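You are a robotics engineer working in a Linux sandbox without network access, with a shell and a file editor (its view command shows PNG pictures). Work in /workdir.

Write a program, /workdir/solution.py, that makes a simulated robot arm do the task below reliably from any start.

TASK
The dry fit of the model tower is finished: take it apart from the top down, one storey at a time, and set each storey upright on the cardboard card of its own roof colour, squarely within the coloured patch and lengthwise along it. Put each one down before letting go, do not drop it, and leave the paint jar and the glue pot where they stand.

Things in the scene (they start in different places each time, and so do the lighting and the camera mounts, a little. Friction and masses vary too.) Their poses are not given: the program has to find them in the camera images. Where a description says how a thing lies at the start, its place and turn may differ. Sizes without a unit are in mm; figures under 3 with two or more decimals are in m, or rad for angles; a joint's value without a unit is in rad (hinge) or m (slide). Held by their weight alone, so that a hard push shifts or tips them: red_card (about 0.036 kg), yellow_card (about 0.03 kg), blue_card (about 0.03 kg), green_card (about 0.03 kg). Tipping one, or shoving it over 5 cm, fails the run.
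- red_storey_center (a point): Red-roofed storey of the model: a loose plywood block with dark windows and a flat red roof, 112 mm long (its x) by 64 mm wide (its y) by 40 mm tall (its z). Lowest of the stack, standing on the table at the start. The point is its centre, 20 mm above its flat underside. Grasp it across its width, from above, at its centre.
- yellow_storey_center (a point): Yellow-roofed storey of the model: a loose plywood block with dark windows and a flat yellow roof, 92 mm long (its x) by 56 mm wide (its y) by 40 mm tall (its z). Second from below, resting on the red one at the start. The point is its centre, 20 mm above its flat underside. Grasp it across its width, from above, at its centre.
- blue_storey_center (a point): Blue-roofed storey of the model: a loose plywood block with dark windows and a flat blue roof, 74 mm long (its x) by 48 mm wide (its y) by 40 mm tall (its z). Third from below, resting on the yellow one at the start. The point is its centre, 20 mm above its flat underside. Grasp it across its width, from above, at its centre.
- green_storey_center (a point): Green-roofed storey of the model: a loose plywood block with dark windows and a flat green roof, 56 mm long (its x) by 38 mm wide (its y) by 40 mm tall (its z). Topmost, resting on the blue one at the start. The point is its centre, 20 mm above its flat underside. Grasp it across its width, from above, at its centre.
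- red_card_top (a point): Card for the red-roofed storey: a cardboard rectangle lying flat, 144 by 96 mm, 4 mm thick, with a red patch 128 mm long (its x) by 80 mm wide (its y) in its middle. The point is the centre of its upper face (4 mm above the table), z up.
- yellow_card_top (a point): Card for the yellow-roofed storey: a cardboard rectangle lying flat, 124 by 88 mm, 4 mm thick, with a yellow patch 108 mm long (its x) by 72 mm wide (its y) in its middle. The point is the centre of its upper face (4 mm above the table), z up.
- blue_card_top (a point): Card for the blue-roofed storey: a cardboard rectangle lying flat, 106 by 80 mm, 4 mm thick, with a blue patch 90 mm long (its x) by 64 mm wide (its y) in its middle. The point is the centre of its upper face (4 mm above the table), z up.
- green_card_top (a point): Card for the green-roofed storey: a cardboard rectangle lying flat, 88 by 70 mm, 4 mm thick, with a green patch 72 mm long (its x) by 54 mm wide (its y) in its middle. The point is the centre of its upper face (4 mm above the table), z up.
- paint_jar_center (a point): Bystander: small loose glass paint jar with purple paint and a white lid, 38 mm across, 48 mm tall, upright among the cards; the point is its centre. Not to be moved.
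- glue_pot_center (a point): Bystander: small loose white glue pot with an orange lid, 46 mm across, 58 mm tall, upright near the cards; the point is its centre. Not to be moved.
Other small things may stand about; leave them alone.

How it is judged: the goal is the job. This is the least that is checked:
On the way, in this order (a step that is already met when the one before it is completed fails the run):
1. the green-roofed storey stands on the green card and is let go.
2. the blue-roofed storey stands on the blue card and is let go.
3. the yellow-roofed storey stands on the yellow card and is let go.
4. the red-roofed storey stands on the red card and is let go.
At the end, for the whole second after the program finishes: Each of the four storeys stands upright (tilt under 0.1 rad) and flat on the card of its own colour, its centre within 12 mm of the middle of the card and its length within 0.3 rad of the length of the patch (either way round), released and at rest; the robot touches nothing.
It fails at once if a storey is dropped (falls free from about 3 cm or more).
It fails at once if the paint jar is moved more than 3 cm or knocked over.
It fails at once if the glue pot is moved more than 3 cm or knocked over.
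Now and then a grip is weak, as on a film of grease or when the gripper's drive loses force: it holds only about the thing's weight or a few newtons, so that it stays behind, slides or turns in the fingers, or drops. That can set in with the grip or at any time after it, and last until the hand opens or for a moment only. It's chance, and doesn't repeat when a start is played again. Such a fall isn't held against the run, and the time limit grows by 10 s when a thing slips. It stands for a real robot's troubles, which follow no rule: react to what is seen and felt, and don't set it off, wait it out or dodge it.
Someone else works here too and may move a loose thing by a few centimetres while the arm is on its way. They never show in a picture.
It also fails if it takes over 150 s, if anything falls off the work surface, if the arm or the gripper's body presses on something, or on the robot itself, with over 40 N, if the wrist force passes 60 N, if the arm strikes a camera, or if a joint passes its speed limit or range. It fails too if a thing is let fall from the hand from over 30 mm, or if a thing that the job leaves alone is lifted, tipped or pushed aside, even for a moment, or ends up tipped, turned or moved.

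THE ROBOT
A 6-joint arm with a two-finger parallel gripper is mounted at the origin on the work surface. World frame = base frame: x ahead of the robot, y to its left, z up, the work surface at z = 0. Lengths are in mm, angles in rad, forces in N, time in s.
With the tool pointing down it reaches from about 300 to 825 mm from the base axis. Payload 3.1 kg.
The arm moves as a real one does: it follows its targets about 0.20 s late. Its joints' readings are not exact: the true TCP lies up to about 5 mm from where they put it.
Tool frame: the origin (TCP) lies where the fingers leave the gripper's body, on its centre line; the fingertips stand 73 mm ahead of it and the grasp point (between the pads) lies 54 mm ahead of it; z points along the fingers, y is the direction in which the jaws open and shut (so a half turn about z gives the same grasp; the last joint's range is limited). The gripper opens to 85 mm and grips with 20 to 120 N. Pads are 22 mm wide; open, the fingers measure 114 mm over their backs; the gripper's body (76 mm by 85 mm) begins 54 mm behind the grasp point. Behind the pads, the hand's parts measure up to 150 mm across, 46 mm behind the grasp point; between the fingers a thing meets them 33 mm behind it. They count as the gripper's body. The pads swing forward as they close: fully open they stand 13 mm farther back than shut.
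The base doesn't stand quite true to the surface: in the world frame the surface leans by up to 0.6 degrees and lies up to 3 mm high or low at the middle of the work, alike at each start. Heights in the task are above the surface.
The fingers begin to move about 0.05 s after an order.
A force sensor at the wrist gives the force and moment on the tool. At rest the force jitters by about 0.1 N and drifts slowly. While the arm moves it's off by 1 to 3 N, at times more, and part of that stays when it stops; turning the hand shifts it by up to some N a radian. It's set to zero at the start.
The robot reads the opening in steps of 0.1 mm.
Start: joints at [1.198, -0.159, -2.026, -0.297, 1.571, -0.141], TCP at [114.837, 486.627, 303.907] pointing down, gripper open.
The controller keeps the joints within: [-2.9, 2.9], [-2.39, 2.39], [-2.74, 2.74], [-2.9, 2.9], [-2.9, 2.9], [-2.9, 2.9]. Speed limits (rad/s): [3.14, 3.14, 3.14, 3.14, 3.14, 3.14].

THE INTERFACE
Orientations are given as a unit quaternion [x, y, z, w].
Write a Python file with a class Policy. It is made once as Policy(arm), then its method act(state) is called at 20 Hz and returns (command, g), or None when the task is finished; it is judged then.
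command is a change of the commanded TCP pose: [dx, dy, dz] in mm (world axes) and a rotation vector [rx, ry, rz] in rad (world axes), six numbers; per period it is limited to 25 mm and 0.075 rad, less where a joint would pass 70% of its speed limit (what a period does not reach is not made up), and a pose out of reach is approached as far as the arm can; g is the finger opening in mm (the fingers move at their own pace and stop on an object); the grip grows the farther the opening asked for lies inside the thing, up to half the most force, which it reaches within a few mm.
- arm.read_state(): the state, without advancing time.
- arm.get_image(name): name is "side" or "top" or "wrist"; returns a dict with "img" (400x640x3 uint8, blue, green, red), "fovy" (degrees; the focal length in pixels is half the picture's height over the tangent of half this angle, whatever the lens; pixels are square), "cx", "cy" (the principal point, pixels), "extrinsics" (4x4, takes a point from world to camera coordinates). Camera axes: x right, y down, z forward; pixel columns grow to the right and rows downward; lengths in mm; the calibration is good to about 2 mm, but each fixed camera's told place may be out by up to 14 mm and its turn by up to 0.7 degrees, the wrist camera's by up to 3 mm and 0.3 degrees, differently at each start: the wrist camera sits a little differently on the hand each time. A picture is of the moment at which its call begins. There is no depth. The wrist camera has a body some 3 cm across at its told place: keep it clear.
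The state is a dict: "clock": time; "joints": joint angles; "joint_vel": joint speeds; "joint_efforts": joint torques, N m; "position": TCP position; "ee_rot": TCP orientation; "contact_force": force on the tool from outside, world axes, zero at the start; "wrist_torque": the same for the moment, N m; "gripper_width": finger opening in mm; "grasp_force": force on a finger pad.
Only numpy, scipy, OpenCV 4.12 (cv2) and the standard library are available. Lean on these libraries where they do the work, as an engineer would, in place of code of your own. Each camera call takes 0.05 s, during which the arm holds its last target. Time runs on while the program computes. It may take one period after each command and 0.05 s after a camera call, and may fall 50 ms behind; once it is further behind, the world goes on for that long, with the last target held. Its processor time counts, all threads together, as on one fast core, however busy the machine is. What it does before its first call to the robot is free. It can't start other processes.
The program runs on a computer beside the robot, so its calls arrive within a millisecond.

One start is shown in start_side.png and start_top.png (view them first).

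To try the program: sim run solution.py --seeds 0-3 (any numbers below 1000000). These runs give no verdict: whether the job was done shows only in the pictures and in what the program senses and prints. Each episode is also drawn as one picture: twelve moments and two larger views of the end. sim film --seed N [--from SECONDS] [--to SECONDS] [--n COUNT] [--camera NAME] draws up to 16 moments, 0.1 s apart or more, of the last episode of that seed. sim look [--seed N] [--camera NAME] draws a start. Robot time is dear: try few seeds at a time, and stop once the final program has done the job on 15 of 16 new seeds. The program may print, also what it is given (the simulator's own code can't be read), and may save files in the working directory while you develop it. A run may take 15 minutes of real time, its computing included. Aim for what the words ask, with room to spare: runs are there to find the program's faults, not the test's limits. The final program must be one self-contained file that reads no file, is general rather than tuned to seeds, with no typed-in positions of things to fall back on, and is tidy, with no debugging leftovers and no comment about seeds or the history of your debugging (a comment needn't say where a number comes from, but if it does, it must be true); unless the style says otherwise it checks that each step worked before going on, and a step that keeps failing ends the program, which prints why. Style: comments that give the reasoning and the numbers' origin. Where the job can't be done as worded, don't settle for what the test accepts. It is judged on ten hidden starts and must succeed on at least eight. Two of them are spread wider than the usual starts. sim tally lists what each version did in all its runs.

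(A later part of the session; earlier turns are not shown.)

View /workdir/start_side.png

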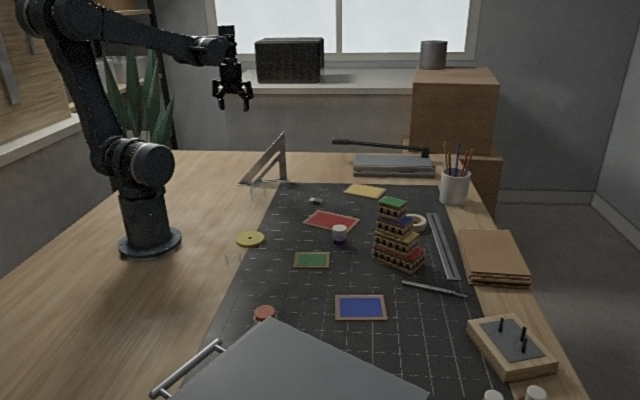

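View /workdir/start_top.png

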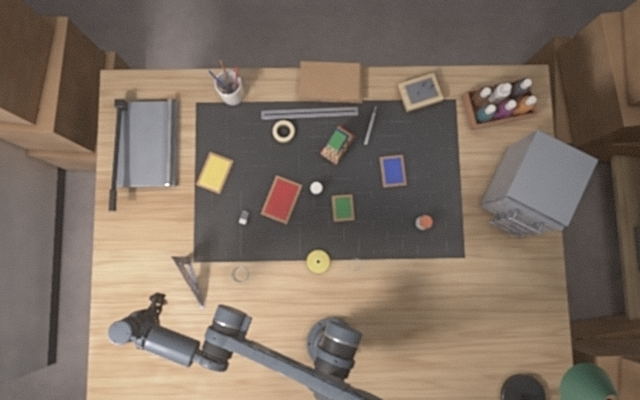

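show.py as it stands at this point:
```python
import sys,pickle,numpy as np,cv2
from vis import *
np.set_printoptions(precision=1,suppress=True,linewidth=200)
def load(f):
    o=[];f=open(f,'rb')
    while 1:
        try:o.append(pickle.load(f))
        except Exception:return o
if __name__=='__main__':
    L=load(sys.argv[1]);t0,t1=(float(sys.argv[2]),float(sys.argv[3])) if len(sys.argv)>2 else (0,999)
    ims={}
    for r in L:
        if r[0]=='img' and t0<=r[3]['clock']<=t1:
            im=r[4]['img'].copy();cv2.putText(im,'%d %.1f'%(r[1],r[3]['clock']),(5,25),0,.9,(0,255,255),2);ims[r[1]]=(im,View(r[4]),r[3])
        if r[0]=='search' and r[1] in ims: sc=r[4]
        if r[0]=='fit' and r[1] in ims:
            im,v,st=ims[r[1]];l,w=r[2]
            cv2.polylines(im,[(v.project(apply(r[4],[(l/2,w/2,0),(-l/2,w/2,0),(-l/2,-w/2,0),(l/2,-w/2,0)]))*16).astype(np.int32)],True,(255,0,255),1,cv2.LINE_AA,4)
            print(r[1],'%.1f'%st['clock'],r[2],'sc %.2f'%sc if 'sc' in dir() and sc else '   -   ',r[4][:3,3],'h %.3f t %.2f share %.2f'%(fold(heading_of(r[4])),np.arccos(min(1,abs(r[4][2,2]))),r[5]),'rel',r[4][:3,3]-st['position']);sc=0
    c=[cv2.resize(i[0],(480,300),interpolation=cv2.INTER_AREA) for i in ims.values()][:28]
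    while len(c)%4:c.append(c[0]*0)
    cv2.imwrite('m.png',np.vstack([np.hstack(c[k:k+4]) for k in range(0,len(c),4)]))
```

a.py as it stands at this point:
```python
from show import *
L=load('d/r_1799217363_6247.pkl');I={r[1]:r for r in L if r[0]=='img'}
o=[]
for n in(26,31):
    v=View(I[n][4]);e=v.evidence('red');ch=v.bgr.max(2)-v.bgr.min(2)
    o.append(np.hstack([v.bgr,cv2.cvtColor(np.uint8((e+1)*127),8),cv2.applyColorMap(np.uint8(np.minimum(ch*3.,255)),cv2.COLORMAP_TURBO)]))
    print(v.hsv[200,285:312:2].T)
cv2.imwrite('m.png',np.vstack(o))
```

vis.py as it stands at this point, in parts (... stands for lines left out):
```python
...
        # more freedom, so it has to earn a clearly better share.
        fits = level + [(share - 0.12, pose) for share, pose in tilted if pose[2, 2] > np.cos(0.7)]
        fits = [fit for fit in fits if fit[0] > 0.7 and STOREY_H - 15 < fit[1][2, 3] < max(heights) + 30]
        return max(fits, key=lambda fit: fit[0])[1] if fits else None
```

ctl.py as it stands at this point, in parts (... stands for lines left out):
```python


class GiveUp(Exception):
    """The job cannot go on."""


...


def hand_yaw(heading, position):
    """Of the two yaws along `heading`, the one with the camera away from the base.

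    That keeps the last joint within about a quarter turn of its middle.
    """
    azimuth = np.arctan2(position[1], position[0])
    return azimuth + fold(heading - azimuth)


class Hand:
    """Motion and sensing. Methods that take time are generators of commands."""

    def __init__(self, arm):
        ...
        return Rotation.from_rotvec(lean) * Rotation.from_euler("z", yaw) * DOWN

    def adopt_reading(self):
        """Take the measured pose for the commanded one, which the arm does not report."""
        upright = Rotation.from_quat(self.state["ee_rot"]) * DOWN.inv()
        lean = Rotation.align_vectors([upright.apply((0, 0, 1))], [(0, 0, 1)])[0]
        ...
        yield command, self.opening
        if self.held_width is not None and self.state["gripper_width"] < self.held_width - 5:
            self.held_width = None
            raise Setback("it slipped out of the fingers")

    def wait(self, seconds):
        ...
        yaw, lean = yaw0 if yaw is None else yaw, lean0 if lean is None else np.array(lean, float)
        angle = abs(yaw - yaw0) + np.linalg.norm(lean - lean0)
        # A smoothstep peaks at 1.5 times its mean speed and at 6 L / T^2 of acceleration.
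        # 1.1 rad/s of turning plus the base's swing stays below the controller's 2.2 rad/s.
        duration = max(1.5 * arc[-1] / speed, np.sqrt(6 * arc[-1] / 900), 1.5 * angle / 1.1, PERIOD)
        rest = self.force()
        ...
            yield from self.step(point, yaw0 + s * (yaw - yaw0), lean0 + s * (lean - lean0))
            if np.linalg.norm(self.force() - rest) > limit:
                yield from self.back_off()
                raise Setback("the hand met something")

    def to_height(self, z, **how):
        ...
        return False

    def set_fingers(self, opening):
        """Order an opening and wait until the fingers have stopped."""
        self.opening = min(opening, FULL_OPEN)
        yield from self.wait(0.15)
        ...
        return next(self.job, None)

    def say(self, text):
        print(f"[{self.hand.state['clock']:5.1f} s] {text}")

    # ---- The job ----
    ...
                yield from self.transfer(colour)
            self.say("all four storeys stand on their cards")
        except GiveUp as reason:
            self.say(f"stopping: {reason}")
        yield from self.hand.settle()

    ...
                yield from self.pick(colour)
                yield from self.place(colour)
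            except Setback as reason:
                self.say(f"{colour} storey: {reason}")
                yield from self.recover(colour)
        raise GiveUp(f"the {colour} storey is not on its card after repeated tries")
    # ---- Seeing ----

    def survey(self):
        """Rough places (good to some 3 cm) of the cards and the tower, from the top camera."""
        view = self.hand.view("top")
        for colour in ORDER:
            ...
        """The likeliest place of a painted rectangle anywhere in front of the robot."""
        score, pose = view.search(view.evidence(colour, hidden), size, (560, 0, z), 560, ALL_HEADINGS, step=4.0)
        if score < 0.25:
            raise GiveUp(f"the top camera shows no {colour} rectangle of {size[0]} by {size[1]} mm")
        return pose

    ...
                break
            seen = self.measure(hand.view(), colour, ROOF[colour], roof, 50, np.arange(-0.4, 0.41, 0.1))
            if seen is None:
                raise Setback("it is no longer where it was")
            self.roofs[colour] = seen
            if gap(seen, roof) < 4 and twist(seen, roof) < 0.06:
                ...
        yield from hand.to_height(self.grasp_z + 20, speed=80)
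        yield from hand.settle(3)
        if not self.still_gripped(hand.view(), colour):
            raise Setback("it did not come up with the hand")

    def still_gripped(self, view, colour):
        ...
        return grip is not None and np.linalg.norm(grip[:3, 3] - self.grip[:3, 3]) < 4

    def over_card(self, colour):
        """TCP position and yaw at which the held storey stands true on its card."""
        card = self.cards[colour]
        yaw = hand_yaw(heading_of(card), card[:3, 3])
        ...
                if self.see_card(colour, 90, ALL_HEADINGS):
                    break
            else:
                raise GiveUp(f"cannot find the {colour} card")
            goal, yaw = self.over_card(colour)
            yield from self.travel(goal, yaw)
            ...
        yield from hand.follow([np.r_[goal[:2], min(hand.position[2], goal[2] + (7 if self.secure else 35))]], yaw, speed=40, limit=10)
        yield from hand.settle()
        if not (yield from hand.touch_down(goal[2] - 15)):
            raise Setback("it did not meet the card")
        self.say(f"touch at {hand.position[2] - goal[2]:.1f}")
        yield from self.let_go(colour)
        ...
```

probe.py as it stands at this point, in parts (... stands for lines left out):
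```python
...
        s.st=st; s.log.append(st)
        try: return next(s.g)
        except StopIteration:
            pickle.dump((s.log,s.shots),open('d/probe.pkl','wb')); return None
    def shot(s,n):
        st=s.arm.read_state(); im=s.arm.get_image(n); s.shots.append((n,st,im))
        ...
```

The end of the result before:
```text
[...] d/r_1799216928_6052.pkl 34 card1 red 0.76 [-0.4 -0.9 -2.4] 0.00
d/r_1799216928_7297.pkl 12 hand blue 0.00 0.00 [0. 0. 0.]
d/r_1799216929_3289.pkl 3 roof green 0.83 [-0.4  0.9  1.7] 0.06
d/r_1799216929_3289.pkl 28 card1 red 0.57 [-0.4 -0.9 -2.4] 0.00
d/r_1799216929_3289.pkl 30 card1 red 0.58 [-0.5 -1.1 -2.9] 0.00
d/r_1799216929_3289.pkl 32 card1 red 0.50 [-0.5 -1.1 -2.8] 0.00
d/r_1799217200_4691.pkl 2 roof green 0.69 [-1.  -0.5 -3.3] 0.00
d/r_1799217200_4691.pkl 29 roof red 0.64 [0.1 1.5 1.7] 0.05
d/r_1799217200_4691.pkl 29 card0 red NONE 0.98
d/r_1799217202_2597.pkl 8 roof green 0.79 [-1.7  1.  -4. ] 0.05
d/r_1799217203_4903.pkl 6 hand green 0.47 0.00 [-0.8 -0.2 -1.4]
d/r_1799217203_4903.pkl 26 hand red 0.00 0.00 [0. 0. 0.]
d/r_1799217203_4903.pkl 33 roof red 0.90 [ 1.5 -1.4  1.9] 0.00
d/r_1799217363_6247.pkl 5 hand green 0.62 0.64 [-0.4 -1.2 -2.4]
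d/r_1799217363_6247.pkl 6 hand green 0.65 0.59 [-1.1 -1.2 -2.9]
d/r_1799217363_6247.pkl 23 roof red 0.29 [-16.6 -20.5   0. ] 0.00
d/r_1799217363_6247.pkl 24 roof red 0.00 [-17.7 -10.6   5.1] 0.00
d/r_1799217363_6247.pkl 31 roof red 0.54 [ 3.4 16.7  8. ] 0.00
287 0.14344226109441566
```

```bash
cd /workdir; cat > a.py <<'E'
from show import *
o=[]
for f,n,c in[('1799217200_4691',29,'red'),('1799216570_4394',35,'red'),('1799216928_6052',4,'green'),('1799217203_4903',6,'green'),('1799217202_2597',8,'green'),('1799216570_4394',21,'yellow')]:
    L=load(f'd/r_{f}.pkl');I={r[1]:r for r in L if r[0]=='img'}
    r=[r for r in L if r[0]=='fit' and r[1]==n][0]
    v=View(I[n][4]);e=v.evidence(c);p,s=v.fit(e,r[2],r[3]);u,w=v.project(p[None,:3,3])[0].astype(int)
    pts,nn,sd=outline(r[2]);ed,out,found,vis=v.find_edges(e,p,pts,nn,2)
    a=cv2.resize(I[n][4]['img'],None,fx=2,fy=2,interpolation=cv2.INTER_CUBIC);b=cv2.resize(cv2.cvtColor(np.uint8((e+1)*100),8),None,fx=2,fy=2)
    for q,k in zip(ed,found):
        for im in(a,b):cv2.circle(im,tuple((q*2+1).astype(int)),1,(0,255,0) if k else (255,0,255),-1)
    x=np.clip(2*u-230,0,1280-460);y=np.clip(2*w-230,0,800-460)
    o.append(np.hstack([a[y:y+460,x:x+460],b[y:y+460,x:x+460]]))
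cv2.imwrite('m.png',np.vstack([np.hstack(o[k:k+2]) for k in(0,2,4)]))
E
python3 a.py
```

View /workdir/m.png

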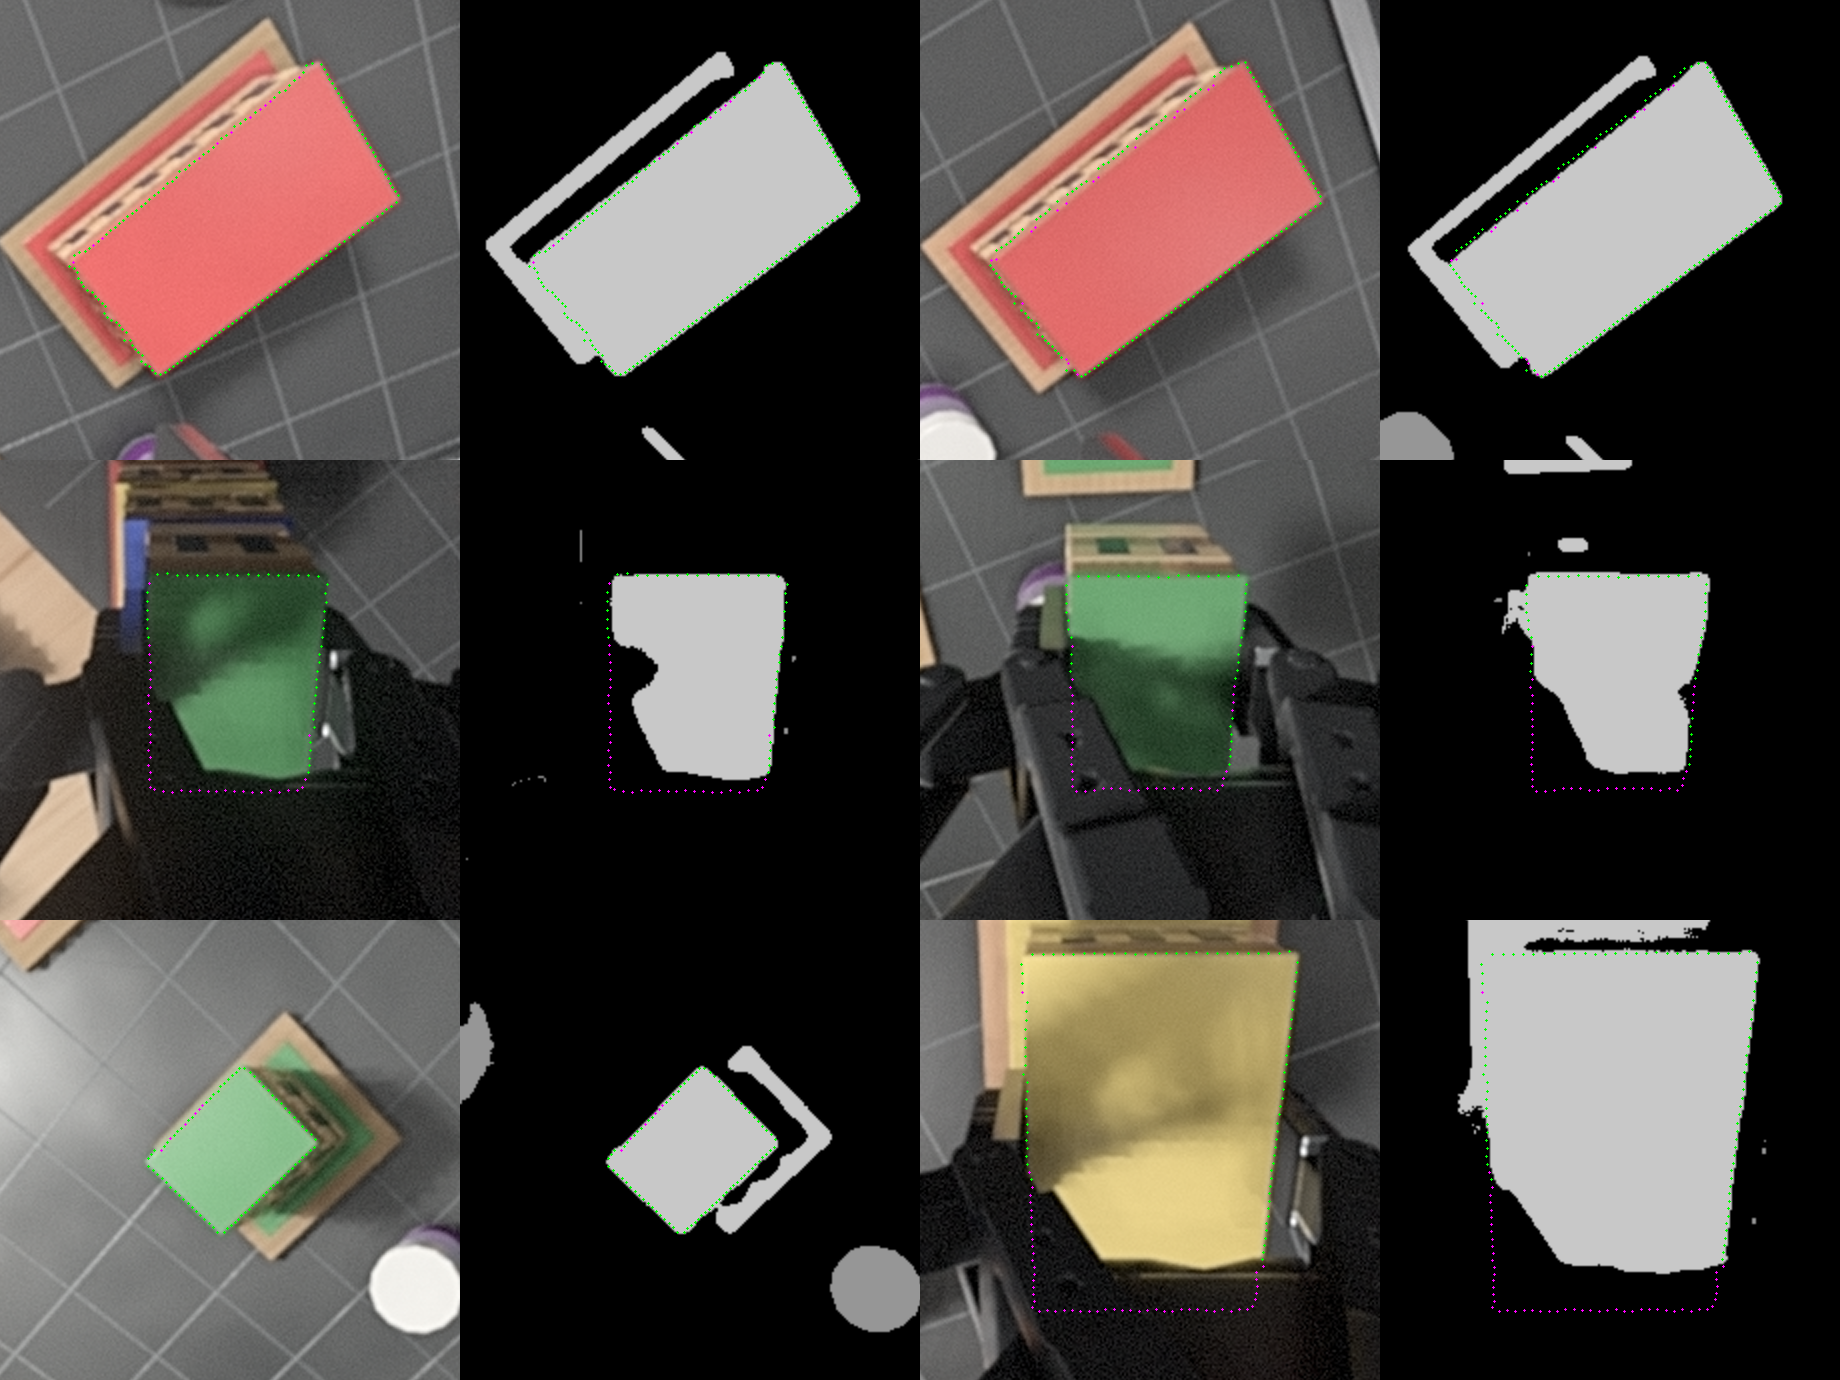

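```bash
cd /workdir; python3 - <<'E'
s=open('vis.py').read()
s=s.replace('''        return max(fits, key=lambda fit: fit[0])[1] if fits else None
''','''        if not fits:
            return None
        pose = max(fits, key=lambda fit: fit[0])[1]
        # Level roofs fit with tilts of up to 0.1, so a small tilt is not believed.
        return pose if pose[2, 2] < np.cos(0.13) else pose_of(pose[:3, 3], heading_of(pose))
''')
open('vis.py','w').write(s)
E
cat > ctl.py <<'E'


# ---- The hand ----
PERIOD = 0.05
FULL_OPEN = 85.0
DOWN = Rotation.from_euler("x", np.pi)
UPRIGHT = np.zeros(3)
REACH = (340.0, 790.0)                  # the stated 300 to 825, less a margin
# The grasp point (54 ahead of the TCP) goes 4 above the storey's centre, which
# keeps the fingertips (at most 73 ahead) 5 or more clear of what it stands on.
GRASP_DEPTH = 54 - (STOREY_H / 2 - 4)   # TCP to roof
HANG = GRASP_DEPTH + STOREY_H           # TCP to underside; the bare fingers are shorter
MAX_SLIDE = 73 - GRASP_DEPTH            # a storey that slides farther has left the pads
CLEARANCE = 80.0                        # glue pot 58, errors of table and TCP 12, spare 10


class Setback(Exception):
    """A step did not work, but can be tried again."""


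class GiveUp(Exception):
    """The job cannot go on."""


def hand_yaw(heading, position):
    """Of the two yaws along `heading`, the one with the camera away from the base.

    That keeps the last joint within about a quarter turn of its middle.
    """
    azimuth = np.arctan2(position[1], position[0])
    return azimuth + fold(heading - azimuth)


def hand_rotation(yaw, lean=UPRIGHT):
    return Rotation.from_rotvec(lean) * Rotation.from_euler("z", yaw) * DOWN


class Hand:
    """Motion and sensing. Methods that take time are generators of commands."""

    def __init__(self, arm):
        self.arm = arm
        self.state = None
        self.position, self.yaw, self.lean = np.zeros(3), 0.0, UPRIGHT      # as commanded
        self.opening = FULL_OPEN
        self.held_width = None      # set while a storey is in the fingers
        self.firm = True            # false once the pad force has faltered in this grip

    @property
    def holding(self):
        return self.held_width is not None

    def pose(self):
        pose = pose_of(self.state["position"])
        pose[:3, :3] = Rotation.from_quat(self.state["ee_rot"]).as_matrix()
        return pose

    def force(self):
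        return np.array(self.state["contact_force"])

    def view(self, camera="wrist"):
        self.state = self.arm.read_state()
        return View(self.arm.get_image(camera))

    def adopt_reading(self):
        """Take the measured pose for the commanded one, which the arm does not report."""
        turned = Rotation.from_quat(self.state["ee_rot"]) * DOWN.inv()
        self.position = np.array(self.state["position"], float)
        self.lean = lean_of(turned.apply((0, 0, 1)))
        yaw = (Rotation.from_rotvec(-self.lean) * turned).as_rotvec()[2]
        self.yaw += (yaw - self.yaw + np.pi) % (2 * np.pi) - np.pi

    def step(self, position, yaw, lean):
        """Command one period, then feel whether the grip is still good."""
        turn = hand_rotation(yaw, lean) * hand_rotation(self.yaw, self.lean).inv()
        command = np.r_[position - self.position, turn.as_rotvec()]
        self.position, self.yaw, self.lean = np.array(position, float), yaw, lean
        yield command, self.opening
        if self.holding and self.state["gripper_width"] < self.held_width - 5:
            self.held_width = None
            raise Setback("it slipped out of the fingers")
        if self.holding and self.firm and self.state["grasp_force"] < 30:       # half the usual 60
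            self.firm = False
            raise Setback("the grip went weak")

    def wait(self, seconds):
        for _ in range(round(seconds / PERIOD)):
            yield from self.step(self.position, self.yaw, self.lean)

    def settle(self, within=1.5):
        """Wait for the arm to catch up. If it rests elsewhere, our tally of commands was off."""
        for _ in range(30):
            arrived = np.linalg.norm(self.state["position"] - self.position) < within
            if arrived and np.abs(self.state["joint_vel"]).max() < 0.04:
                return
            yield from self.wait(PERIOD)
        self.adopt_reading()

    def halt(self):
        """Take back the part of the command that the lagging arm has not yet carried out."""
        target = np.array(self.state["position"], float)
        while (distance := np.linalg.norm(target - self.position)) > 0.01:
            position = self.position + (target - self.position) * min(1, 20 / distance)
            yield from self.step(position, self.yaw, self.lean)

    def follow(self, path, yaw=None, lean=None, speed=330.0, limit=20.0):
        """Move along a polyline with a smooth start and stop; halt if the force changes by `limit`."""
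        path = np.vstack([self.position, path])
        arc = np.r_[0, np.cumsum(np.linalg.norm(np.diff(path, axis=0), axis=1))]
        yaw0, lean0, rest = self.yaw, self.lean, self.force()
        turn = 0.0 if yaw is None else yaw - yaw0
        tip = UPRIGHT if lean is None else lean - lean0
        # A smoothstep peaks at 1.5 times its mean speed and at 6 L / T^2 of acceleration, here
        # under 0.1 g. Turning at 1.1 rad/s plus the base's swing stays below the controller's
        # 2.2 rad/s, above which part of a command would be lost.
        duration = max(1.5 * arc[-1] / speed, np.sqrt(6 * arc[-1] / 900),
                       1.5 * (abs(turn) + 2 * np.linalg.norm(tip)) / 1.1, PERIOD)
        for t in np.linspace(0, 1, int(np.ceil(duration / PERIOD)) + 1)[1:]:
            s = t * t * (3 - 2 * t)
            point = np.array([np.interp(s * arc[-1], arc, column) for column in path.T])
            yield from self.step(point, yaw0 + s * turn, lean0 + s * tip)
            if np.linalg.norm(self.force() - rest) > limit:
                yield from self.halt()
                raise Setback("the hand met something")

    def to_height(self, z, **how):
        yield from self.follow([np.r_[self.position[:2], z]], **how)

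    def touch_down(self, lowest, rest):
        """Sink until the upward force is 3 N above `rest`. True if that came before `lowest`.

        At 14 mm/s the 0.2 s lag is under 3 mm, and the arm was measured to give
        about 1 mm per 5 N, so the load stays near 15 N at most.
        """
        while self.position[2] > lowest:
            if self.force()[2] - rest > 3:
                yield from self.step(np.r_[self.position[:2], self.state["position"][2] + 1], self.yaw, self.lean)
                return True
            yield from self.step(self.position - (0, 0, 14 * PERIOD), self.yaw, self.lean)
        return False

    def set_fingers(self, opening):
        """Order an opening and wait until the fingers have stopped."""
        self.opening = min(opening, FULL_OPEN)
        yield from self.wait(0.15)
        for _ in range(20):
            before = self.state["gripper_width"]
            yield from self.wait(0.1)
            if abs(self.state["gripper_width"] - before) < 0.3:
                return

    def let_go(self, width):
        """Open 8 mm a side, little enough to miss the neighbours, and draw the fingers off."""
        self.held_width = None
        yield from self.set_fingers(width + 16)
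        if self.state["gripper_width"] < width + 6:
            raise GiveUp("the fingers do not open")
        away = Rotation.from_rotvec(self.lean).apply((0, 0, MAX_SLIDE + 20))
        yield from self.follow([self.position + away], speed=200)


class Workspace:
    """A plan of the table: where the hand may travel, and how high."""

    CELL, CELLS = 5.0, 361      # a grid centred on the base, 900 each way

    def __init__(self, top_view, cards, tower):
        self.tower = tower                      # pose of the stack's uppermost roof
        self.tower_height = tower[2, 3]
        # The work area spans the cards and the tower. Tall things stand around it.
        beyond = np.ones((self.CELLS, self.CELLS), np.uint8)
        fill_hull(beyond, self.cells(np.array([pose[:2, 3] for pose in (tower, *cards.values())])), 0)
        self.outside = cv2.distanceTransform(beyond, cv2.DIST_L2, 3) * self.CELL
        # Clutter is whatever is clearly brighter than the dark mat, other than a card.
        value = top_view.flatten(top_view.value, pose_of((0, 0, STOREY_H / 2)), self.CELL, self.CELLS)
        bright = np.uint8(value > 1.6 * np.median(value[self.outside < 80]))
        for colour, card in cards.items():
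            fill_hull(bright, self.cells(corners(np.add(PATCH[colour], 36), card)), 0)
        self.clutter = cv2.morphologyEx(bright, cv2.MORPH_OPEN, np.ones((3, 3)))    # drops the grid lines

    def cells(self, points):
        return np.clip(np.rint(points[..., :2] / self.CELL + self.CELLS // 2), 0, self.CELLS - 1).astype(int)

    def read(self, plan, points):
        cols, rows = self.cells(points).T
        return plan[rows, cols]

    def add_clutter(self, points):
        fill_hull(self.clutter, self.cells(points), 1)

    def headroom(self, points):
        """Height that everything on the hand must stay above when it travels over `points`."""
        # 140: the half diagonals of the tower's upper storeys and of the load (54 each), and 3 cm.
        near_tower = np.interp(np.linalg.norm(points[..., :2] - self.tower[:2, 3], axis=-1), (140, 220), (1, 0))
        # Outside the work area the pictures show a set square and pencils, about 17 cm tall.
        return CLEARANCE + np.maximum(near_tower * max(0.0, self.tower_height + 20 - CLEARANCE),
                                      np.interp(self.read(self.outside, points), (60, 130), (0, 120)))

    def route(self, start, goal, loaded):
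        """The best of a fan of arcs: short, within reach and, if loaded, not over other things."""
        s = np.linspace(0, 1, 40)[:, None]
        across = np.array([start[1] - goal[1], goal[0] - start[0]])
        room = cv2.distanceTransform(1 - self.clutter, cv2.DIST_L2, 3) * self.CELL

        def cost(arc):
            radius = np.linalg.norm(arc, axis=1)
            weight = 1 + np.maximum(0, REACH[0] - radius) + np.maximum(0, radius - REACH[1])
            if loaded:
                weight += np.interp(self.read(room, arc), (20, 90), (6, 0))
                weight += np.maximum(0, self.read(self.outside, arc) - 50) / 3
            return np.linalg.norm(np.diff(arc, axis=0), axis=1) @ weight[1:]

        return min((start + s * (goal - start) + 4 * bow * s * (1 - s) * across
                    for bow in np.linspace(-0.4, 0.4, 17)), key=cost)


class Policy:
    def __init__(self, arm):
        self.hand = Hand(arm)
        self.space = None
        self.cards = {}             # colour -> pose of the patch
        self.roofs = {}             # colour -> pose of the roof, as last seen or expected
        self.grip = None            # pose of the held roof in the tool frame
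        self.grip_share = 0.0       # how much of its outline showed when it was grasped
        self.slid = False           # the held storey may hang lower than `grip` says
        self.job = self.run()

    def act(self, state):
        self.hand.state = state
        return next(self.job, None)

    def say(self, text):
        print(f"[{self.hand.state['clock']:5.1f} s] {text}")

    # ---- The job ----

    def run(self):
        try:
            self.hand.adopt_reading()
            self.survey()
            for colour in ORDER:
                tower = self.space.tower
                self.roofs[colour] = pose_of((*tower[:2, 3], self.level(colour)), heading_of(tower))
                yield from self.transfer(colour)
            # Things can be moved behind our back, so go round once more while there is
            # time to put one right (some 20 s) within the 150 s.
            for colour in ORDER[:-1]:
                if self.hand.state["clock"] < 120:
                    yield from self.transfer(colour)
            self.say("done: each storey was seen standing on its card")
        except (GiveUp, Setback) as reason:
            self.say(f"stopping: {reason}")

    @staticmethod
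    def level(colour):
        """Height of a storey's roof while it is part of the tower."""
        return STOREY_H * (len(ORDER) - ORDER.index(colour))

    def transfer(self, colour):
        """Work on one storey until a look confirms that it stands true on its card."""
        for _ in range(9):
            try:
                if not self.hand.holding:
                    view = yield from self.locate(colour)
                    if self.is_placed(view, colour):
                        return
                    yield from self.grasp(colour)
                    yield from self.lift(colour)
                yield from self.carry(colour)
                yield from self.set_down(colour)
            except Setback as reason:
                self.say(f"{colour} storey: {reason}")
                was_held, self.grip = self.grip, self.grip if self.hand.holding else None
                if was_held is not None and not self.hand.holding:
                    self.expect_fallen(colour)
        raise GiveUp(f"the {colour} storey is still not on its card after repeated tries")

    def expect_fallen(self, colour):
        """A lost storey lies about under the hand: on the table, or back on the tower."""
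        self.roofs[colour] = pose_of((*self.hand.state["position"][:2], STOREY_H), self.hand.yaw)
        self.space.tower_height = self.level(colour)

    # ---- Seeing ----

    def survey(self):
        """Rough places (good to some 3 cm) of the cards and the tower, from the top camera."""
        view = self.hand.view("top")

        def spot(colour, size, z, *hidden):
            # The search circle takes in all that the arm can reach in front of it.
            score, pose = view.search(view.evidence(colour, hidden), size, pose_of((600, 0, z)), 560, ANY_TURN, 4.0)
            if score < 0.45:
                raise GiveUp(f"the top camera shows no {colour} rectangle of {size[0]} by {size[1]} mm")
            return pose

        cards = self.cards = {colour: spot(colour, PATCH[colour], CARD_H) for colour in ORDER}
        # From this far the green roof and the green patch look alike. The roof is
        # the one with the red and blue ledges of the lower storeys around it.
        greens = cards["green"], spot("green", PATCH["green"], CARD_H, corners(PATCH["green"], cards["green"]))
        ledges = sum(np.float32(view.evidence(c, [corners(np.add(PATCH[c], 16), cards[c])]) == 1)
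                     for c in ("red", "blue"))
        cards["green"] = min(greens, key=lambda pose: view.flatten(ledges, pose, 4.0, 35).sum())
        tower = spot("green", ROOF["green"], self.level("green"), corners(PATCH["green"], cards["green"]))
        self.space = Workspace(view, cards, tower)

    def at_own_card(self, colour):
        roof = self.roofs[colour]
        return gap(roof, self.cards[colour]) < ROOF[colour][0] + 10 and roof[2, 3] < 1.5 * STOREY_H

    def viewpoints(self, colour):
        """Hand poses (position, yaw) from which to look for a storey, best first."""
        centre, heading = self.roofs[colour][:3, 3], heading_of(self.roofs[colour])
        if not self.at_own_card(colour):
            yaw = hand_yaw(heading, centre)
            yield apply(pose_of(centre, yaw), (-35, 0, 140)), yaw
        # Seen across a corner, a roof is parted from the patch of its own colour below it:
        # by its walls on the near sides and by parallax on the far ones. The camera sits
        # 72 along x and -20 along y in the tool frame, so these offsets put the storey
        # 30 degrees to one side in the picture, clear of the fingers. They also escape glare.
        slanted = []
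        for turn in (-0.9, 0.9):
            yaw = hand_yaw(heading + turn, centre)
            for side in (-1, 1):
                position = apply(pose_of(centre, yaw), (-50, 125 * side - 20, 150))
                if REACH[0] < np.hypot(*position[:2]) < REACH[1]:
                    effort = self.space.read(self.space.outside, position) + 30 * abs(yaw - self.hand.yaw)
                    slanted.append((effort, position, yaw))
        for _, position, yaw in sorted(slanted, key=lambda entry: entry[0]):
            yield position, yaw

    def locate(self, colour):
        """Find a storey's roof with the wrist camera; returns the picture it was found in."""
        self.hand.opening = FULL_OPEN if self.hand.position[2] > HANG + CLEARANCE else self.hand.opening
        guess = self.roofs[colour]
        others = sorted({STOREY_H, 2 * STOREY_H, self.level(colour)})   # on the table, a storey, the tower
        heights = [guess[2, 3]] + [z for z in others if abs(z - guess[2, 3]) > 15]
        for count, (position, yaw) in enumerate(self.viewpoints(colour)):
            yield from self.travel(position, yaw)
            view = self.hand.view()
            roof = view.roof(colour, guess, 200 if count else 100, ANY_TURN, heights)
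            if roof is not None:
                self.note_roof(colour, roof)
                return view
        raise GiveUp(f"the {colour} storey is not to be seen standing roof up; it may have tumbled")

    def note_roof(self, colour, roof):
        self.roofs[colour] = roof
        if abs(roof[2, 3] - self.level(colour)) < 15 and gap(roof, self.space.tower) < 100:
            self.space.tower = roof

    def is_placed(self, view, colour):
        """Whether the storey stands level, with all its corners within the patch."""
        if not self.at_own_card(colour):
            return False
        # In a slanted view an error of height reads as a shift, so use the heights known already.
        z = self.cards[colour][2, 3]
        roof = self.roofs[colour] = view.at_height(self.roofs[colour], z + STOREY_H)
        card = view.card(colour, self.cards[colour], 50, SMALL_TURN, [corners(ROOF[colour], roof, STOREY_H)])
        if card is not None:
            self.cards[colour] = view.at_height(card, z)
        card = self.cards[colour]
        self.say(f"{colour} storey stands {gap(roof, card):.1f} mm and {twist(roof, card):.3f} rad off its card's middle")
        extent = np.abs(apply(np.linalg.inv(card), corners(ROOF[colour], roof))[:, :2]).max(axis=0)
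        return roof[2, 2] > 0.999 and gap(roof, card) < 7 and all(extent < np.divide(PATCH[colour], 2))

    def fit_held(self, view, colour, start):
        """The held roof's pose in the tool frame, and the share of its outline that shows."""
        tool = self.hand.pose()
        roof, share = view.fit(view.evidence(colour), ROOF[colour], tool @ start)
        return np.linalg.inv(tool) @ roof, share

    def has_slid(self, view, colour):
        grip, share = self.fit_held(view, colour, self.grip)
        return share <= 0.7 * self.grip_share or np.linalg.norm(grip[:3, 3] - self.grip[:3, 3]) > 4

    def see_card(self, view, colour, radius, turns):
        """Measure the card past the load and the fingers. False if it does not show."""
        tool = self.hand.pose()
        load = corners(ROOF[colour], tool @ self.grip, STOREY_H + MAX_SLIDE * self.slid)
        fingers = corners((120, 300), tool @ pose_of((-46, 0, 73)))     # all behind the pads' front edges
        card = view.card(colour, self.cards[colour], radius, turns, [load, fingers])
        if card is not None:
            self.cards[colour] = card
        return card is not None

    # ---- Moving ----

    def travel(self, goal, yaw):
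        """Go to `goal`, or to the safe height above it."""
        hand = self.hand
        hang = HANG + (MAX_SLIDE if hand.holding and self.slid else 0)
        safe = self.space.headroom(hand.position) + hang
        if hand.position[2] < safe - 5:
            yield from hand.to_height(safe)
        xy = self.space.route(hand.position[:2], goal[:2], hand.holding)
        z = np.maximum(np.linspace(hand.position[2], goal[2], len(xy)), self.space.headroom(xy) + hang)
        yield from hand.follow(np.c_[xy, z], yaw, UPRIGHT, speed=280 if hand.holding else 330)
        yield from hand.settle(3)

    def over_roof(self, colour, distance):
        """TCP position, yaw and lean square to a roof, `distance` above its centre."""
        roof = self.roofs[colour]
        lean = lean_of(roof[:3, 2])
        x, y, _ = Rotation.from_rotvec(-lean).apply(roof[:3, 0])
        yaw = hand_yaw(np.arctan2(y, x), roof[:3, 3])
        # Near the border between the two yaws, stay with the one the hand is at already.
        if abs(abs(yaw - self.hand.yaw) - np.pi) < 0.5 and \
                abs(self.hand.yaw - np.arctan2(roof[1, 3], roof[0, 3])) < 2.0:
            yaw = self.hand.yaw + fold(yaw - self.hand.yaw)
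        return roof[:3, 3] + distance * roof[:3, 2], yaw, lean

    def grasp(self, colour):
        hand, width = self.hand, ROOF[colour][1]
        # Hover with the fingertips 2 cm over the roof and look again, in case it was moved.
        for _ in range(4):
            roof = self.roofs[colour]
            hover, yaw, lean = self.over_roof(colour, 90)
            if np.linalg.norm(hover[:2] - hand.position[:2]) > 70:
                yield from self.travel(hover, yaw)
            hand.opening = min(FULL_OPEN, width + 24)
            yield from hand.follow([hover], yaw, lean)
            yield from hand.settle()
            if self.at_own_card(colour) or roof[2, 2] < 0.999:
                break       # from here it merges with its patch, or shows its tilt less well
            seen = hand.view().roof(colour, roof, 50, SMALL_TURN, [roof[2, 3]])
            if seen is None:
                raise Setback("it is no longer where it was")
            self.note_roof(colour, seen)
            if gap(seen, roof) < 4 and twist(seen, roof) < 0.06:
                break
        else:
            raise Setback("it does not stay put")
        # 9 mm a side covers the camera's error (3 mm and 0.3 degrees) twice over.
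        hand.opening = min(FULL_OPEN, width + 18)
        goal, yaw, lean = self.over_roof(colour, GRASP_DEPTH)
        yield from hand.follow([self.over_roof(colour, 78)[0], goal], yaw, lean, speed=80, limit=10)
        yield from hand.settle(1.0)
        yield from hand.set_fingers(width - 15)
        stopped_at = hand.state["gripper_width"]
        if abs(stopped_at - width) > 3:
            yield from hand.let_go(width)
            raise Setback(f"the fingers stopped at {stopped_at:.1f} mm, not at its width")
        # The fingers centre the storey, but the camera's told place may be 3 mm out.
        view, centred = hand.view(), np.diag([1.0, -1.0, -1.0, 1.0])
        fits = [self.fit_held(view, colour, pose_of((0, y, GRASP_DEPTH)) @ centred) for y in (0, -2.5, 2.5)]
        self.grip, self.grip_share = max(fits, key=lambda fit: fit[1])
        # About half the outline shows past the fingers. With much less, assume the worst.
        self.slid = self.grip_share < 0.3
        if self.slid:
            self.grip = pose_of((0, 0, GRASP_DEPTH)) @ centred
        hand.held_width, hand.firm = width, True

    def lift(self, colour):
        """Raise the storey 2 cm and see that it came along; if not, put it back to grasp it anew."""
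        hand = self.hand
        start, rest = hand.position[2], hand.force()[2]
        try:
            yield from hand.to_height(start + 20, speed=80)
            yield from hand.settle(3)
            if not self.slid and self.has_slid(hand.view(), colour):
                raise Setback("it did not come up with the hand")
        except Setback:
            hand.firm, hand.held_width, self.grip = False, None, None
            yield from hand.halt()
            yield from hand.touch_down(start - 2, rest)
            yield from hand.let_go(ROOF[colour][1])
            raise
        self.space.tower_height = min(self.space.tower_height, self.level(colour) - STOREY_H)

    def on_card(self, colour):
        """TCP position and yaw at which the held storey stands true on its card."""
        card = self.cards[colour]
        # The tool's z points down, so a turn in the grip counts the other way in the world.
        yaw = hand_yaw(heading_of(card), card[:3, 3]) + fold(heading_of(self.grip))
        return card[:3, 3] + (0, 0, STOREY_H) - hand_rotation(yaw).apply(self.grip[:3, 3]), yaw

    def carry(self, colour):
        """Bring the storey to just above its card, following the card if it is moved."""
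        hand = self.hand
        if not hand.firm:
            yield from hand.settle(3)
            self.slid |= self.has_slid(hand.view(), colour)
        # First stop short of the card or beside it, where the load does not hide it;
        # by choice within the work area, and then on the way.
        goal, yaw = self.on_card(colour)
        stops = sorted(apply(pose_of(goal, yaw), [(-65, 0, 76), (-20, 90, 76), (-20, -110, 76)]),
                       key=lambda stop: 4 * self.space.read(self.space.outside, stop)
                       + np.linalg.norm(stop - hand.position))
        for stop in (*stops, apply(pose_of(goal, yaw), (-65, 0, 200))):
            yield from self.travel(stop, yaw)
            view = hand.view()
            self.slid |= self.has_slid(view, colour)
            if self.see_card(view, colour, 90, ANY_TURN):
                break
        else:
            raise GiveUp(f"cannot find the {colour} card")
        for _ in range(3):
            goal, yaw = self.on_card(colour)
            yield from self.travel(goal, yaw)
            view = hand.view()
            self.slid |= self.has_slid(view, colour)
            self.see_card(view, colour, 40, SMALL_TURN)
            if np.linalg.norm(self.on_card(colour)[0][:2] - goal[:2]) < 10:
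                break

    def set_down(self, colour):
        """Lower the storey until the card is felt to bear it, then let go."""
        hand = self.hand
        rest = hand.force()[2]
        try:
            # Card and grip are each measured to about 3 mm in height: creep from 12 mm up.
            goal, yaw = self.on_card(colour)
            margin = 12 + (MAX_SLIDE if self.slid or not hand.firm else 0)
            yield from hand.follow([np.r_[goal[:2], goal[2] + 60], goal + (0, 0, margin)], yaw, speed=110, limit=10)
            yield from hand.settle()
            # The far end of the patch still shows: enough to follow a last small move of
            # the card. After a larger one, the look that follows the release will tell.
            if not self.slid and self.see_card(hand.view(), colour, 30, SMALL_TURN):
                latest, yaw = self.on_card(colour)
                if np.linalg.norm(latest[:2] - goal[:2]) > 1.5:
                    yield from hand.follow([np.r_[latest[:2], hand.position[2]]], yaw, speed=80, limit=10)
                    yield from hand.settle()
        except Setback as reason:
            if not hand.holding:
                raise
            self.say(f"{colour} storey: {reason}; feeling for the card from here")
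            yield from hand.halt()
        hand.firm = False       # from here on a weak grip changes nothing
        if not (yield from hand.touch_down(goal[2] - 18, rest)):
            raise Setback("it did not meet the card")
        if hand.position[2] > goal[2] + MAX_SLIDE + 10:
            raise Setback("something is in the way on the card")
        yield from hand.wait(0.15)
        roof = hand.pose() @ self.grip
        self.roofs[colour] = pose_of((*roof[:2, 3], self.cards[colour][2, 3] + STOREY_H), heading_of(roof))
        self.space.add_clutter(corners(ROOF[colour], roof))
        self.grip = None
        yield from hand.let_go(ROOF[colour][1])
E
cat > a.py <<'E'
exec(open('vis.py').read()+open('ctl.py').read())
import pickle,time
log,shots=pickle.load(open('d/probe.pkl','rb'))
out=[]
class A:
    def read_state(s): return log[0]
    def get_image(s,n): return sh
_s=View.search;S=[]
def f(*a,**k):
    r=_s(*a,**k);S.append(round(r[0],2));return r
View.search=f
for i in list(range(1,9))+list(range(11,43)):
    sh=dict(shots[0][2]);sh['img']=cv2.imread(f'pics/look_{i}.png');v=View(sh);p=Policy(A());S.clear();t=time.time();p.survey();print(i,S,'%.2f'%(time.time()-t))
    im=sh['img'].copy()
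    for c,q in list(p.cards.items())+[('roof',p.space.tower)]:
        cv2.polylines(im,[cv2.convexHull(v.project(corners(PATCH.get(c,ROOF['green']),q)).round().astype(np.int32))],True,(255,255,0) if c!='roof' else (255,0,255))
        if c!='roof':
            xy=p.space.route(p.space.tower[:2,3],q[:2,3],True);cv2.polylines(im,[v.project(np.c_[xy,0*xy[:,0]+20]).astype(np.int32)],False,(255,255,255))
            p.space.add_clutter(corners(ROOF[c],q))
    out.append(im[90:280,170:490])
cv2.imwrite('m.png',np.vstack([np.hstack(out[k*5:k*5+5]) for k in range(8)]))
E
python3 a.py
```

View /workdir/m.png

```text
1 [0.93, 1.03, 1.17, 1.14, 0.91, 1.07] 1.11
2 [0.87, 0.92, 0.97, 1.1, 0.81, 1.16] 1.02
3 [0.95, 0.98, 1.02, 1.19, 0.79, 1.21] 0.99
4 [1.03, 1.07, 1.2, 1.11, 0.82, 1.18] 1.06
5 [0.95, 1.09, 1.21, 1.07, 0.95, 1.02] 1.03
6 [0.96, 0.99, 1.09, 1.16, 0.69, 1.17] 1.13
7 [0.99, 1.06, 1.24, 1.24, 0.7, 1.14] 1.00
8 [1.09, 0.95, 1.19, 1.14, 0.82, 1.08] 1.08
11 [0.95, 1.06, 0.97, 1.1, 0.76, 1.14] 1.06
12 [0.96, 0.89, 1.15, 1.15, 0.78, 1.18] 1.05
13 [0.99, 1.07, 1.23, 1.06, 0.76, 1.09] 1.09
14 [0.88, 0.92, 0.93, 1.15, 0.88, 1.1] 1.03
15 [1.01, 1.09, 1.27, 1.12, 0.83, 1.09] 1.26
16 [0.92, 1.01, 0.95, 1.05, 0.76, 1.17] 1.21
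17 [0.98, 1.05, 1.15, 1.21, 0.78, 1.23] 1.18
18 [0.92, 1.0, 1.14, 1.19, 0.8, 1.05] 1.28
19 [0.93, 0.97, 1.14, 1.16, 0.77, 1.21] 1.29
20 [1.02, 1.11, 1.19, 1.13, 0.82, 1.17] 1.35
21 [0.98, 1.0, 1.18, 1.09, 0.84, 1.19] 1.32
22 [0.92, 1.09, 1.12, 1.09, 0.79, 1.08] 1.27
23 [0.98, 1.09, 1.08, 1.21, 0.72, 1.19] 1.34
24 [0.95, 1.07, 1.18, 1.14, 0.81, 1.08] 1.20
25 [1.06, 1.11, 1.08, 0.98, 0.83, 1.14] 1.24
26 [0.92, 0.95, 0.95, 1.24, 0.78, 1.12] 1.23
27 [0.87, 0.86, 0.82, 1.27, 0.77, 1.16] 1.32
28 [0.93, 0.93, 1.1, 1.14, 0.71, 1.15] 1.27
29 [0.9, 1.06, 1.12, 1.11, 0.87, 1.11] 1.31
30 [0.97, 0.97, 1.11, 1.15, 0.82, 1.25] 1.21
31 [0.95, 0.95, 1.16, 1.1, 0.81, 1.12] 1.22
32 [1.05, 1.12, 1.15, 1.16, 0.84, 1.15] 1.22
33 [1.1, 1.15, 1.19, 1.19, 0.86, 1.14] 1.28
34 [0.94, 1.04, 1.19, 1.11, 0.76, 1.12] 1.26
35 [0.95, 1.02, 1.09, 1.22, 0.78, 1.15] 1.29
36 [0.98, 1.05, 0.99, 1.16, 0.87, 1.08] 1.25
37 [0.85, 0.88, 1.15, 1.1, 0.79, 1.18] 1.34
38 [1.03, 1.14, 1.22, 1.05, 0.75, 1.16] 1.31
39 [0.95, 0.9, 1.09, 1.2, 0.89, 1.09] 1.29
40 [1.0, 1.11, 1.2, 1.19, 0.88, 1.14] 1.33
41 [0.92, 1.07, 1.19, 1.21, 0.7, 1.17] 1.41
42 [0.93, 0.92, 1.08, 1.11, 0.73, 1.16] 1.35
```

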